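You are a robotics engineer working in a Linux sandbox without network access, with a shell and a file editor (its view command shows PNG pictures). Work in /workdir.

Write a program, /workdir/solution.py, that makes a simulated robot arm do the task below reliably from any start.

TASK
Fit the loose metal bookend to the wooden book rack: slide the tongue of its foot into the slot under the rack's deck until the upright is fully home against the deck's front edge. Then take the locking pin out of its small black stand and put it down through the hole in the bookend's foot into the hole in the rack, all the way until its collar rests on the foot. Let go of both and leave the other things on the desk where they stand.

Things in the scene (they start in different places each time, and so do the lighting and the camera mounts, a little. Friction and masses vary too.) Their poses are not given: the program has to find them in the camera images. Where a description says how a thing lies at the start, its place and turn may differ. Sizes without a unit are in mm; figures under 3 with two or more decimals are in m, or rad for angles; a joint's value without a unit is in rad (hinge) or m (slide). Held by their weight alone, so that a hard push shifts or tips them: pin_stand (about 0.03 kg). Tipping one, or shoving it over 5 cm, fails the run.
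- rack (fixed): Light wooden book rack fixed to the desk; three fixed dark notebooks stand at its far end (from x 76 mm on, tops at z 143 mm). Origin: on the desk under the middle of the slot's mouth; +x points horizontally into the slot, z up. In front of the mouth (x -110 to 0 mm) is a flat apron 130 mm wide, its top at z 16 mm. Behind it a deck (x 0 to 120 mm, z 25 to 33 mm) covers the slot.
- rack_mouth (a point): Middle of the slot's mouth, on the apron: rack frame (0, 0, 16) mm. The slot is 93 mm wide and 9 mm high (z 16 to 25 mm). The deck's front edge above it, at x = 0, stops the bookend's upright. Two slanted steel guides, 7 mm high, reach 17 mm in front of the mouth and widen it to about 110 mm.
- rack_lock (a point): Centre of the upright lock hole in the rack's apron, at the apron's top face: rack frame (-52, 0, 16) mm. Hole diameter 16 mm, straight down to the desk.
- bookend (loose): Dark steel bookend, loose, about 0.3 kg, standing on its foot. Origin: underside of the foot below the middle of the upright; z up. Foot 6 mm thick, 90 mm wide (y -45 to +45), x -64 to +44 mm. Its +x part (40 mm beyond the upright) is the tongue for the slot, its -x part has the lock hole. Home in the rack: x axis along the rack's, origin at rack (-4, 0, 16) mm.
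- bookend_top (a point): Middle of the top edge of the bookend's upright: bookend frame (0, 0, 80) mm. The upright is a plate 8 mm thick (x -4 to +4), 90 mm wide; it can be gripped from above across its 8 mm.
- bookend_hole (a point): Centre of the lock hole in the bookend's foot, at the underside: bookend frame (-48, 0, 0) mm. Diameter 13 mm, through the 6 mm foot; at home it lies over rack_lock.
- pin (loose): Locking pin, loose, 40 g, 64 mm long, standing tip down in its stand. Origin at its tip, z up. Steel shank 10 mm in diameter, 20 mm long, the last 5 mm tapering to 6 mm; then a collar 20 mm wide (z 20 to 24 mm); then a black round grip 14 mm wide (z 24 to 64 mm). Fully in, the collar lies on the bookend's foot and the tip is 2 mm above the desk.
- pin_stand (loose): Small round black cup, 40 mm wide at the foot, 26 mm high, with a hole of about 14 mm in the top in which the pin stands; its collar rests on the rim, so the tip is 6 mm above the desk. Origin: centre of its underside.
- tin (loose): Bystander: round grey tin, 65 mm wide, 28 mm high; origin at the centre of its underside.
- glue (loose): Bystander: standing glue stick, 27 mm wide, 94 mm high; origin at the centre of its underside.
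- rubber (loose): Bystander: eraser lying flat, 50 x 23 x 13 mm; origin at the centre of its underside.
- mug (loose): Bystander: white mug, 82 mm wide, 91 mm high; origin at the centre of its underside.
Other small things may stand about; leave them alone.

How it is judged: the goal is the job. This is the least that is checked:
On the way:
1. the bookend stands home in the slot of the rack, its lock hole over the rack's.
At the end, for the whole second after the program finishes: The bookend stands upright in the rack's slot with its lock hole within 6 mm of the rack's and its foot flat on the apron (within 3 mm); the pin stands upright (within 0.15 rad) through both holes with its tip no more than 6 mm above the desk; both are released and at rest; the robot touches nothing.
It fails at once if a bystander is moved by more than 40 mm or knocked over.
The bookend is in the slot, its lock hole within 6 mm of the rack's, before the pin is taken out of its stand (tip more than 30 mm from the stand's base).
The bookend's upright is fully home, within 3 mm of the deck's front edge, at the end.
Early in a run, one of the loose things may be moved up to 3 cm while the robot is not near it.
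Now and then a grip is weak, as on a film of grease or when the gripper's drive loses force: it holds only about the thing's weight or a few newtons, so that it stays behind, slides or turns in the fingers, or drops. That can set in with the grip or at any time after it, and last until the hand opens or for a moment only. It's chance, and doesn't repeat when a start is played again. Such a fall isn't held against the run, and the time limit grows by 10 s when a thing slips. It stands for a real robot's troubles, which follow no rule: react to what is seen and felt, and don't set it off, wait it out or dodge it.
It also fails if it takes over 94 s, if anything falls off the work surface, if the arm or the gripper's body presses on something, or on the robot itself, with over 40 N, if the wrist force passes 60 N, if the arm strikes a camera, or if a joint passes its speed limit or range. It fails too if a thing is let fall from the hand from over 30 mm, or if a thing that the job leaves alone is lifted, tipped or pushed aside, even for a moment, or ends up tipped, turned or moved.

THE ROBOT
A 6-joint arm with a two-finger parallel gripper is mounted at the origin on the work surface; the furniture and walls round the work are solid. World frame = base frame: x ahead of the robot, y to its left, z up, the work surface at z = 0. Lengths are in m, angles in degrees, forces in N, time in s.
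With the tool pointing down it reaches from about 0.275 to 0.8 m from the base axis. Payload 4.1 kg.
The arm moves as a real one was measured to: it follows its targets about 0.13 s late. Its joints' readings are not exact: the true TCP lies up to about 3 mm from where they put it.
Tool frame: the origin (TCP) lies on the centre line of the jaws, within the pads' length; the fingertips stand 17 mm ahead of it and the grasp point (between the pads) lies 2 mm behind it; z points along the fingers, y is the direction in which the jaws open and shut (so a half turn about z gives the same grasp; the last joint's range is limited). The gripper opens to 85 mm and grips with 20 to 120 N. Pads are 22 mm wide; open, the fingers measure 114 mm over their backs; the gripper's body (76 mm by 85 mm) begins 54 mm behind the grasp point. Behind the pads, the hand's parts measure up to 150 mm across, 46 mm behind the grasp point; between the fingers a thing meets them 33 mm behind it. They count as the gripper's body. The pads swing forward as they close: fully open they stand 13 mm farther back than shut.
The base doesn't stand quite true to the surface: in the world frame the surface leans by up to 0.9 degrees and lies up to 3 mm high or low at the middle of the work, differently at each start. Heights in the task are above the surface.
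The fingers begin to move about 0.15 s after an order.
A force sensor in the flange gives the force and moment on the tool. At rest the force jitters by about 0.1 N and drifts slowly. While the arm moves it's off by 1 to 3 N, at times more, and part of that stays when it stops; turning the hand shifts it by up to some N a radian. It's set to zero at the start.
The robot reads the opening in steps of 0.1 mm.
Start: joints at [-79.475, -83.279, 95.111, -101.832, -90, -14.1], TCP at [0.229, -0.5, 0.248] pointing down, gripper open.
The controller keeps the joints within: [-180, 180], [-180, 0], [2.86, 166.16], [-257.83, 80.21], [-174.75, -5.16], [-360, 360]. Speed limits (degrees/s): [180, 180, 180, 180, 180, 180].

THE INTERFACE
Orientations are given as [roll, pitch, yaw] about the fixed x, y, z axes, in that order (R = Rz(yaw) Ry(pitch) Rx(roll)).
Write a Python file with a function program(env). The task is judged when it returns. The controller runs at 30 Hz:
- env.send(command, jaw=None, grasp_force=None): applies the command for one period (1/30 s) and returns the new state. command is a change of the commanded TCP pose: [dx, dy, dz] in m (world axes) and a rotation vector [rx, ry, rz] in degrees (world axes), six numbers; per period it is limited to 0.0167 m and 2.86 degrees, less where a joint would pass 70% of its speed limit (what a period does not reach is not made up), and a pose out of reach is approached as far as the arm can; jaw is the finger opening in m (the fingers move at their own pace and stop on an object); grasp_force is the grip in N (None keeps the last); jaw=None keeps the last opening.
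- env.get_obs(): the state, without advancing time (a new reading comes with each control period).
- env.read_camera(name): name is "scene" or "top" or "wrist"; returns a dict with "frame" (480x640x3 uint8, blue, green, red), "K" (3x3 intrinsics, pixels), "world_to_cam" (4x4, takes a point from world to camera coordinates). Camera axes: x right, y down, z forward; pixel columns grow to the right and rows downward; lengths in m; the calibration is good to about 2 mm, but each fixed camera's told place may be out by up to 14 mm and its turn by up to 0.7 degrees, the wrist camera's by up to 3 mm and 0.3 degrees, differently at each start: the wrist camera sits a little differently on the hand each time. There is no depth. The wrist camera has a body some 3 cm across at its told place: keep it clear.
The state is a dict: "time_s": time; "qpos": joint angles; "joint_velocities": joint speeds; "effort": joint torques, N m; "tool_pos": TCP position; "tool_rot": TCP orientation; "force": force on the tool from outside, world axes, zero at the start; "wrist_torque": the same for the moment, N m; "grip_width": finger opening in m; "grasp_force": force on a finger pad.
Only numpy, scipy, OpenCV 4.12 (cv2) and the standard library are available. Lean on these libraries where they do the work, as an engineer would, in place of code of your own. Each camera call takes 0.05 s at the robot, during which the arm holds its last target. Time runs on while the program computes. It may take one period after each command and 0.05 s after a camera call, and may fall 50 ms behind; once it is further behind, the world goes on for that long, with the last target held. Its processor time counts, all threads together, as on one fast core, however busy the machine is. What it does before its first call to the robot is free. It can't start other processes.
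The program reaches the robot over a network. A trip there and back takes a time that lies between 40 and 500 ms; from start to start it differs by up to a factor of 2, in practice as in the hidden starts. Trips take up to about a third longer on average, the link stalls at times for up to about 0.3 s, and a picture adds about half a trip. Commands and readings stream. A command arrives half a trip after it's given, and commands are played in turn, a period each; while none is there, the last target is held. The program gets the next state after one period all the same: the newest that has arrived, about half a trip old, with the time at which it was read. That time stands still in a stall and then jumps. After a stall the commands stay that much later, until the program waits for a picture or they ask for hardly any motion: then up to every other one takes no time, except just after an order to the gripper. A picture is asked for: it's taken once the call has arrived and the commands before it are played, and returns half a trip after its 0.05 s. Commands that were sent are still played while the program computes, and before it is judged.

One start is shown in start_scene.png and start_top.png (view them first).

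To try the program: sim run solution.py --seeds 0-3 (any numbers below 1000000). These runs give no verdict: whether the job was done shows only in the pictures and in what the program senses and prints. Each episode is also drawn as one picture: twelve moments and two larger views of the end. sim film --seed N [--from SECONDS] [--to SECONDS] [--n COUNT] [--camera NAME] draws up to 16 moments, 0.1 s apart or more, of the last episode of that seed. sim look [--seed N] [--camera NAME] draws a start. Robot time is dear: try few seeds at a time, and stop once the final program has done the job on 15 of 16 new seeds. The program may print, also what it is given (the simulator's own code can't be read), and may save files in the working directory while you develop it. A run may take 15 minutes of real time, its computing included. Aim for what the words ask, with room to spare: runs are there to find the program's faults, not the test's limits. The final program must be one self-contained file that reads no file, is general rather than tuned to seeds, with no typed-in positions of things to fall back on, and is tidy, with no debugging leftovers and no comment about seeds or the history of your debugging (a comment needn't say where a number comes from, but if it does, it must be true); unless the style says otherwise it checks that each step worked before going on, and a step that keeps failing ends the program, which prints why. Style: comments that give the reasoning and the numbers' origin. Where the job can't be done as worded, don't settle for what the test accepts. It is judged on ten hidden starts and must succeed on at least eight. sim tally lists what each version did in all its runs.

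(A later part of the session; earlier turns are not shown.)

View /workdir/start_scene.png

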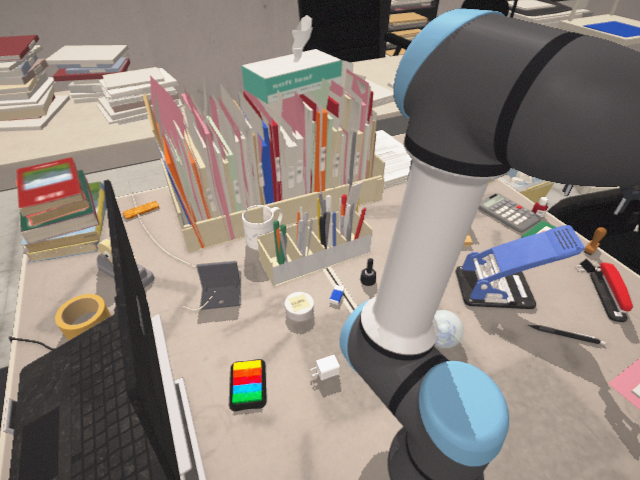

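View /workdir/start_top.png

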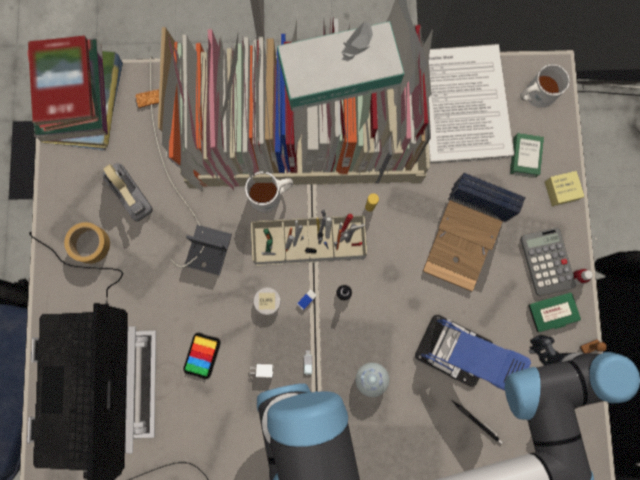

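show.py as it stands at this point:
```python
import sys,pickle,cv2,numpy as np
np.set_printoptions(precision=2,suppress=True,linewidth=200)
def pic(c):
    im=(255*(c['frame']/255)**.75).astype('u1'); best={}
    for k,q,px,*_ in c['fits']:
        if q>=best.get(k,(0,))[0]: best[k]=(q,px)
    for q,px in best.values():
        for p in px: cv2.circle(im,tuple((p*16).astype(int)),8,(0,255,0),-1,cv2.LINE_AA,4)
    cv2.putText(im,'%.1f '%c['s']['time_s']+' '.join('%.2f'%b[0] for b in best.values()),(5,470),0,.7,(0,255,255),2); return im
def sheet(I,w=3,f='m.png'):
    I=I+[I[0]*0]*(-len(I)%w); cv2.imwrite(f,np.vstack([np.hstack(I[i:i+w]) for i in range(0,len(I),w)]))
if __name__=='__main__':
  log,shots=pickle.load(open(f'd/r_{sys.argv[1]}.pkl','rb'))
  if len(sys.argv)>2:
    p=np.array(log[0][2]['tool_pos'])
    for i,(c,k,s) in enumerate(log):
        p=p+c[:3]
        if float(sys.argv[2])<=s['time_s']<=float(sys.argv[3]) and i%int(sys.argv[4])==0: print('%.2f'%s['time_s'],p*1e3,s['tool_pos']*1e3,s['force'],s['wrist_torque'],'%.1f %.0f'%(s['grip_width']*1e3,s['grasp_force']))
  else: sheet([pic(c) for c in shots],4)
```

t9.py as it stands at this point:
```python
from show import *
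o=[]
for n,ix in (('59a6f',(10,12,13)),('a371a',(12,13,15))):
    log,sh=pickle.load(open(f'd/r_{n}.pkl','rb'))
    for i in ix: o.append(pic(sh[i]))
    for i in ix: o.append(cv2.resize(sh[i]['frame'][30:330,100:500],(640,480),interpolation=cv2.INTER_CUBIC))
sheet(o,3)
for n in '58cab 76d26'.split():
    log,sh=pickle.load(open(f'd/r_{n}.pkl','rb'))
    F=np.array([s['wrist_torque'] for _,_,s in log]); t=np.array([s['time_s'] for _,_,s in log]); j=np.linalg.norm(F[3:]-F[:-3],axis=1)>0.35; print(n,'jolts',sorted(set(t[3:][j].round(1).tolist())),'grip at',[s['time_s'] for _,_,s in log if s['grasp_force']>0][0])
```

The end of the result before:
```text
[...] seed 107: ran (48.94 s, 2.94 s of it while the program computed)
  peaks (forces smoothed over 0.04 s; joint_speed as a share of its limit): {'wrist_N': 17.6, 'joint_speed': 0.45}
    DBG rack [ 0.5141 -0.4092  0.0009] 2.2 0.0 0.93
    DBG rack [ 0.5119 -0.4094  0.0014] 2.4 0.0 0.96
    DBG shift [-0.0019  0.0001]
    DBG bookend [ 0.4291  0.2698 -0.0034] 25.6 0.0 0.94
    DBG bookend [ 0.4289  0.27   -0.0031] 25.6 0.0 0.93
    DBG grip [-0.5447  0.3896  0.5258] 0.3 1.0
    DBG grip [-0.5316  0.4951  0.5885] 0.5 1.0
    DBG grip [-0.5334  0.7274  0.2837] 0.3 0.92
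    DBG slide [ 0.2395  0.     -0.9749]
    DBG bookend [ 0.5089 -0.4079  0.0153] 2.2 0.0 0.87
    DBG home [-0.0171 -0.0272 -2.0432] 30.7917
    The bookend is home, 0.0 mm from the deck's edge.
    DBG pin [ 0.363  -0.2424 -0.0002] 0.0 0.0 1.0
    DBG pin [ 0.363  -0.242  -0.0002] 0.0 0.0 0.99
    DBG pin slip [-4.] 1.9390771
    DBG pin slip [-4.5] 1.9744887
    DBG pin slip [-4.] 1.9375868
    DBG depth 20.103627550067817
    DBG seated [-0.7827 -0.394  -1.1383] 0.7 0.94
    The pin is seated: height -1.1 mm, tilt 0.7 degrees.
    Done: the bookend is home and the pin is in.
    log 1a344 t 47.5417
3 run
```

```bash
cd /workdir; cat > t13.py <<'E'
from dev import *
from show import *
r=[]
for n in 'aced7 bf68f 1a344 9297f e4096 df199 9671b 86774'.split():
    c=pickle.load(open(f'd/r_{n}.pkl','rb'))[1][8]; f=max(c['fits'],key=lambda f:f[1]); v=View(c['frame'],c['K'],c['world_to_cam']); v.P=f[4]
    r.append(PIN.fit([v],f[3]@pose(mm(-48,0,-14)),(3,3,10,3,3,0))[1])
print('empty hole support',np.array(r))
E
python3 t13.py; awk 'length>118' solution.py; grep -ciE "seed|DBG" solution.py; sed -n '/^# Sizes are/,/^# -* job/p' solution.py
```

```text
empty hole support [0.31 0.62 0.8  0.36 0.5  0.57 0.52 0.47]
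0
# Sizes are the task's. Read off wrist pictures: the deck's width and the stand's two radii.
# The pin's top is domed, so its full width is taken to end 2 mm lower.
# The rack is redder than the desk, the bookend bluer and darker, the stand and the pin darker.
DARK = (-0.33, -0.34, -0.33)
RACK = Shape((-1, 0, 1), 0.06, [box((-110, 70), (-65, 65), (0, 16)), box((0, 76), (-70, 70), (25, 33))],
             hole=(-52, 8, 0, 16))
BOOKEND = Shape((1.5, -0.5, -2), 0.12, [box((-64, 44), (-45, 45), (0, 6)), box((-4, 4), (-45, 45), (6, 80))],
                hole=(-48, 6.5, 0, 6))
# In the slot the tongue is hidden.
SEATED_BOOKEND = Shape(BOOKEND.colour, BOOKEND.edge, [box((-64, 4), (-45, 45), (0, 6)), BOOKEND.parts[1]],
                       hole=BOOKEND.hole)
PIN = Shape(DARK, 0.15, [cylinder(7, 24, 62)], bright=cylinder(10, 20, 24), round_=True)
PIN_IN_STAND = Shape(DARK, 0.15, [np.vstack([circle(19.5, 0), circle(17.2, 26)]), cylinder(7, 30, 68)],
                     bright=cylinder(10, 26, 30), round_=True)

# A fallen pin rests on its collar and the end of its grip, which raises the tip by 4.3 degrees.
# LYING is its pose in a frame on the surface under the middle of the grip, x from tip to grip.
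LYING = pose(mm(0, 0, 8.5), pitch=94.3) @ pose(mm(0, 0, -44))
LYING_PIN = Shape(DARK, 0.15, [apply(LYING, cylinder(7, 24.5, 62.5))])
# Three lines of points in that frame: along the shank, and beside it on either side.
SHANK_LINES = np.array([[(x, y, 10) for x in range(-38, -27)] for y in (0, -9, 9)]) * MM


def within_reach(points):
    radius = np.linalg.norm(points[..., :2], axis=-1)
    return (radius > 0.275) & (radius < 0.8)


def best_fit(shape, view, guesses, height_slack, reaches):
    slack = (10, 10, height_slack, 0, 0, 0 if shape.round else 10)
    return max((shape.fit([view], T, slack, reaches) for T in guesses),
               key=lambda fit: fit[1], default=(None, 0.0))


def find_from_above(shape, view):
    """Best pose and its support anywhere in reach ahead of the robot, in a top-camera picture."""
    guesses = shape.search(view, (0.5, 0, 0), (0.3, 0.65), 4 * MM, 8, within_reach)
    return best_fit(shape, view, guesses, 0, (3, 2))


def find_near(shape, view, guess, height_slack=5):
    """Best pose and its support round a guess, in a wrist picture."""
    guesses = [guess] + shape.search(view, guess[:3, 3], 0.15, 2.5 * MM, 4)
    first = best_fit(shape, view, guesses, height_slack, (8, 4, 2))
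    # Long straight sides can hold a fit that is off along them, so start again from all round it.
    around = [first[0] @ pose(offset) for offset in circle(10, 0)[::4]]
    return max(first, best_fit(shape, view, around, height_slack, (8, 4, 2)), key=lambda fit: fit[1])


def find_lying_pin(view, centre, half, surface, allowed):
    """The black grip gives the pin's line; the shank, bluer than desk or rack, which way it points.

    surface: gives the height of what is under a pose. allowed: tells the places where it can be.
    """
    fits = []
    for guess in LYING_PIN.search(view, centre, half, 2.5 * MM, 12, allowed):
        for turn in (0, 180):
            start = pose([*guess[:2, 3], surface(guess)], yaw_of(guess) + turn)
            T, support = LYING_PIN.fit([view], start, (5, 5, 0, 0, 0, 10))
            colours = sample(view.log, view.project(apply(T, SHANK_LINES)))
            blue = colours[..., 0] - colours[..., 2]
            # In pictures of a fallen pin the shank stood out by about 0.1.
            steel = np.clip((blue[0] - blue[1:].max(0)).mean() / 0.08, 0, 1)
            fits.append((T, 0.65 * support + 0.35 * steel))
    return max(fits, key=lambda fit: fit[1], default=(None, 0.0))


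# ---------------------------------------------------------------- obstacles

# Balls (x, y, z, radius; tool frame) round the fingers, knuckles, body, camera and last wrist joint.
HAND_BALLS = np.array([(0, 0, -10, 25), (0, -42, -60, 26), (0, 42, -60, 26), (0, 0, -95, 46),
                       (68, 17, -126, 22), (0, 0, -170, 46), (0, 0, -230, 48), (0, 0, -290, 48)]) * MM
WRIST_CENTRE = mm(0, 0, -260)
WRIST_OFFSET = 0.133  # sideways step between forearm and hand on this type of arm (UR5e)
HOUSING_RADIUS = 48 * MM
LEAST_FOREARM_RADIUS = 0.19


def wrist_housings(place, turn):
    """Centres of balls round the two wrist joints between hand and forearm; the last is the forearm's end."""
    wrist = place + turn @ WRIST_CENTRE
    bearing = np.arctan2(wrist[..., 1], wrist[..., 0]) - np.arcsin(
        np.minimum(WRIST_OFFSET / np.linalg.norm(wrist[..., :2], axis=-1), 1))
    left = np.stack([-np.sin(bearing), np.cos(bearing), 0 * bearing], -1)
    back = np.cross(left, turn[..., 2])
    back /= np.linalg.norm(back, axis=-1, keepdims=True)
    return np.stack([wrist + 0.06 * back, wrist + 0.12 * back, wrist + 0.1 * back - WRIST_OFFSET * left], -2)


# The desk's tall fixtures, to be kept clear of: boxes round points triangulated from the cameras.
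FURNITURE = [
    box((0, 372), (345, 620), (0, 440)),  # laptop on its riser
    box((690, 1000), (-300, 280), (0, 330)),  # row of files
    box((485, 595), (-165, 108), (0, 80)),  # pen tray
    box((490, 585), (-150, 80), (0, 165)),  # its pens
    box((200, 350), (-430, -280), (0, 80)),  # hole punch
    box((170, 310), (-520, -350), (0, 175)),  # its lever
]


class Room:
    """Where the hand mustn't go: the furniture, things of known pose, and clutter seen from above."""

    CENTRE, HALF, STEP = np.array([0.45, 0.0]), np.array([0.4, 0.7]), 0.005
    CLUTTER_HEIGHT = 95 * MM  # the picture gives no heights, so all count as the tallest bystander
    MARGIN = 30 * MM

    def __init__(self, view, ignore):
        """ignore: convex bodies (world points) that aren't clutter."""
        smooth = cv2.GaussianBlur(view.log, (0, 0), 1.0)
        desk = sample(smooth, view.project(grid(self.CENTRE, self.HALF / 2, self.STEP, 0)))
        change = smooth - np.median(desk.reshape(-1, 3), 0)
        light = change.mean(2)
        tint = np.linalg.norm(change - light[..., None], axis=2)
        # A shadow keeps the desk's tint and about half its light.
        busy = ((tint > 0.06) | (light > 0.25) | (light < -0.85)).astype(np.uint8)
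        for body in ignore:
            hull = cv2.convexHull(view.project(body).astype(np.int32))
            cv2.fillConvexPoly(busy, hull, 0)
            cv2.polylines(busy, [hull], True, 0, 7)
        plan = sample(busy, view.project(grid(self.CENTRE, self.HALF, self.STEP, 0)))
        # Fill gaps in things, then drop cables and the seam in the desk.
        plan = cv2.morphologyEx(plan, cv2.MORPH_CLOSE, np.ones((5, 5), np.uint8))
        plan = cv2.morphologyEx(plan, cv2.MORPH_OPEN, np.ones((3, 3), np.uint8))
        self.distance = ndimage.distance_transform_edt(plan == 0, self.STEP)
        self.anchors = {}
        self.boxes = {}  # name: (pose, corners)

    def anchor(self, name, seen_from_above, true):
        """The top camera is off by centimetres: tie its map to what the wrist camera found."""
        self.anchors[name] = (true[1, 3], *(seen_from_above - true)[:2, 3])

    def clearance(self, points):
        cells = points[..., :2] - (self.CENTRE - self.HALF)
        if self.anchors:
            y, *shifts = np.array(sorted(self.anchors.values())).T
            cells += np.stack([np.interp(points[..., 1], y, s) for s in shifts], -1)
        beside = ndimage.map_coordinates(self.distance, np.moveaxis(cells / self.STEP, -1, 0),
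                                         order=1, mode="nearest")
        squared = beside ** 2 + np.maximum(points[..., 2] - self.CLUTTER_HEIGHT, 0) ** 2
        known = [(apply(np.linalg.inv(T), points), corners) for T, corners in self.boxes.values()]
        for local, corners in known + [(points, corners) for corners in FURNITURE]:
            gap = local - np.clip(local, corners.min(0), corners.max(0))
            squared = np.minimum(squared, np.einsum("...i,...i", gap, gap))
        return np.sqrt(squared)

    def crowding(self, place, turn, balls=HAND_BALLS):
        """How badly hand and wrist crowd the obstacles (0: clear), for TCP places and rotations."""
        centres = place[..., None, :] + balls[:, :3] @ np.swapaxes(turn, -1, -2)
        housings = wrist_housings(place, turn)
        centres = np.concatenate([centres, housings], -2)
        radii = np.r_[balls[:, 3], [HOUSING_RADIUS] * housings.shape[-2]]
        overlap = radii + self.MARGIN - self.clearance(centres)
        # A hand that leans far brings the wrist down to the desk, or the forearm's end to the base.
        low = HOUSING_RADIUS + self.MARGIN - housings[..., 2]
        folded = LEAST_FOREARM_RADIUS - np.linalg.norm(housings[..., -1:, :2], axis=-1)
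        overlap = np.concatenate([overlap, low, 2 * folded], -1)
        return (np.maximum(overlap / self.MARGIN, 0) ** 2).sum(-1)

    def cost(self, *tools):
        return sum(self.crowding(T[:3, 3], T[:3, :3]) for T in tools)

    def way_up(self, start, height, load):
        """The end of a straight lift to `height`, slanted away from whatever stands or hangs near."""
        shifts = np.vstack([np.zeros(3), circle(35, 0)[::2], circle(70, 0)[::2]])
        lifts = shifts + [0, 0, height - start[2, 3]]
        ways = start[:3, 3] + np.linspace(0.1, 1, 10)[:, None] * lifts[:, None]
        cost = self.crowding(ways, start[:3, :3], np.vstack([HAND_BALLS, load])).mean(1)
        return shifted(start, lifts[np.argmin(cost + 5 * np.linalg.norm(shifts, axis=1))])

    def route(self, start, goal, load=np.zeros((0, 4))):
        """TCP places of a smooth way that bends sideways round the obstacles, and its worst crowding.

        load: balls round the thing in the hand. The way prefers bare desk under them, so that
        the thing would hit nothing if it fell.
        """
        share = np.linspace(0, 1, 21)
        span = (goal - start)[:3, 3]
        length = np.linalg.norm(span[:2]) + 1e-9
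        side = np.array([-span[1], span[0], 0]) / length
        turns = turning(start, goal)(share).as_matrix()
        bends = CubicSpline([0, 0.2, 0.5, 0.8, 1], np.eye(5)[:, 1:4], bc_type="natural")(share)
        best, coarse = np.zeros(3), min(0.06, length / 6)
        for step, count in ((coarse, 3), (coarse / 2, 1), (coarse / 4, 1), (coarse / 4, 1)):
            offsets = best + step * np.array(list(itertools.product(range(-count, count + 1), repeat=3)))
            ways = start[:3, 3] + share[:, None] * span + (offsets @ bends.T)[..., None] * side
            crowding = self.crowding(ways, turns, np.vstack([HAND_BALLS, load]))
            cost = 1 + 3 * crowding
            cost += 100 * ~within_reach(ways)
            if len(load):
                below = (ways[..., None, :] + load[:, :3] @ np.swapaxes(turns, -1, -2)) * [1, 1, 0]
                cost += 4 * np.maximum(1 - self.clearance(below) / self.MARGIN, 0).mean(-1)
            total = ((cost[:, 1:] + cost[:, :-1]) * np.linalg.norm(np.diff(ways, axis=1), axis=2)).sum(1)
            chosen = total.argmin()
            best = offsets[chosen]
        return ways[chosen], crowding[chosen].max()


# --------------------------------------------------------------------- arm

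RATE = 30


class Setback(Exception):
    """A step didn't work; it may be tried again."""


class Arm:
    """Motion, gripper, force and cameras. `target` is the commanded TCP pose."""

    def __init__(self, env):
        self.env = env
        self.state = env.get_obs()
        self.target = self.tool
        self.zero = np.zeros(3)  # of the force sensor
        self.held_width = None  # while set, every period checks that the thing is still held
        self.camera_shift = np.zeros(3)  # true minus told place of the wrist camera, tool frame

    @property
    def tool(self):
        return pose(self.state["tool_pos"], *self.state["tool_rot"][::-1])

    @property
    def force(self):
        return self.state["force"] - self.zero

    @property
    def width(self):
        return self.state["grip_width"]

    def step(self, target, **gripper):
        turn = Rotation.from_matrix(target[:3, :3] @ self.target[:3, :3].T).as_rotvec(degrees=True)
        self.state = self.env.send(np.r_[(target - self.target)[:3, 3], turn], **gripper)
        self.target = target
        if self.held_width and self.width < self.held_width / 2:
            self.held_width = None
            raise Setback("it slipped out of the fingers")

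    def wait(self, seconds):
        for _ in range(round(seconds * RATE)):
            self.step(self.target)

    def tare(self):
        """Come to rest and take the force now as zero: every motion shifts the sensor a little."""
        self.settle()
        forces = []
        for _ in range(4):
            self.step(self.target)
            forces.append(self.state["force"])
        self.zero = np.mean(forces, 0)

    def settle(self):
        """Wait until the arm has arrived and stands still. A load makes it sag by about 0.3 mm."""
        arrived = 0
        for _ in range(2 * RATE):
            self.step(self.target)
            error = self.tool - self.target
            near = np.linalg.norm(error[:3, 3]) < 0.8 * MM and np.abs(error[:3, :3]).max() < 0.003
            arrived = arrived + 1 if near else 0
            if arrived > 3:
                return
        # The controller drops what it can't reach, so count on from where the arm is.
        self.target = self.tool

    def move(self, goal, speed=0.25, way=None, stop=None):
        """Go smoothly to `goal` at a mean `speed`, straight or through the places `way`.

        Returns True if `stop()` ended the move early.
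        """
        way = np.array([self.target[:3, 3], goal[:3, 3]]) if way is None else way
        lengths = np.r_[0, np.cumsum(np.linalg.norm(np.diff(way, axis=0), axis=1) + 1e-9)]
        knots = np.linspace(0, 1, len(way))
        places, turns = CubicSpline(knots, way), turning(self.target, goal)
        angle = np.degrees((turns(1) * turns(0).inv()).magnitude())
        # The peak is 1.57 times the mean, inside the controller's 0.5 m/s and 86 deg/s;
        # the root keeps the acceleration under 1 m/s^2.
        seconds = max(lengths[-1] / speed, angle / 50, np.sqrt(5 * lengths[-1]), 0.1)
        for phase in np.linspace(0, np.pi, int(seconds * RATE) + 2)[1:]:
            share = np.interp((1 - np.cos(phase)) / 2 * lengths[-1], lengths, knots)
            T = np.eye(4)
            T[:3, :3], T[:3, 3] = turns(share).as_matrix(), places(share)
            self.step(T)
            if stop and stop():
                return True
        return False

    def rise(self, height, speed=0.25):
        if self.target[2, 3] < height:
            self.move(shifted(self.target, (0, 0, height - self.target[2, 3])), speed)

    def approach(self, goal, speed=0.06):
        """Move where nothing should be touched, and back off if something is."""
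        self.tare()
        start = self.target
        # 8 N is well above the sensor's error in motion.
        if self.move(goal, speed, stop=lambda: np.linalg.norm(self.force) > 8):
            self.step(self.tool)
            self.move(start)
            self.settle()
            raise Setback("the hand met something on its way")

    def feel(self, direction, distance, limit=3.5, speed=0.008):
        """Creep until the force against `direction` passes `limit`. True on contact.

        Contacts are about 10 N/mm stiff and are felt about 0.3 s late, so 8 mm/s adds up to 25 N.
        Across the direction the hand gives way to what exceeds the sensor's error of 3 N,
        slowly enough (0.15 mm/s per N) to be stable with that delay.
        """
        start = self.target
        # Ten periods at the end let the late readings come in.
        for gone in np.r_[np.arange(0, distance, speed / RATE), [distance] * 10]:
            self.step(shifted(start, gone * direction))
            push = self.force
            if -push @ direction > limit:
                self.step(shifted(start, (self.tool - start)[:3, 3] @ direction * direction))
                return True
            across = push - push @ direction * direction
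            start = shifted(start, (across - np.clip(across, -3, 3)) * 0.15 * MM / RATE)
        return False

    def open(self, width):
        self.held_width = None
        self.step(self.target, jaw=width)

    def release(self, width):
        self.open(width)
        for _ in range(2 * RATE):
            self.step(self.target)
            if self.width > width - 2 * MM:
                return
        raise Setback("the fingers didn't open")

    def grip(self, width, force):
        """Close on a thing `width` thick."""
        self.step(self.target, jaw=0.0, grasp_force=force)
        steady = 0
        for _ in range(2 * RATE):
            self.step(self.target)
            # The fingers flex, so the reading is 1 to 2.5 mm under the thing's width.
            closed = -4 * MM < self.width - width < 2 * MM and self.state["grasp_force"] > 0
            steady = steady + 1 if closed else 0
            if steady > 6:
                self.held_width = width
                return
        raise Setback(f"the fingers closed to {self.width / MM:.1f} mm, not {width / MM:.0f} mm")

    def look_down(self):
        shot = self.env.read_camera("top")
        return View(shot["frame"], shot["K"], shot["world_to_cam"])

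    def look(self):
        """A wrist picture at rest, with the fingers and knuckles masked out."""
        self.settle()
        shot = self.env.read_camera("wrist")
        gap = self.width / MM / 2
        hand = [box((-14, 14), (s * (gap - 1), s * (gap + 20)), (-40, 19)) for s in (-1, 1)]
        hand.append(box((-40, 22), (-80, 80), (-70, -18)))
        correction = pose(-self.target[:3, :3] @ self.camera_shift)
        return View(shot["frame"], shot["K"], shot["world_to_cam"] @ correction,
                    [apply(self.target, body) for body in hand])


# --------------------------------------------------------------------- job
```

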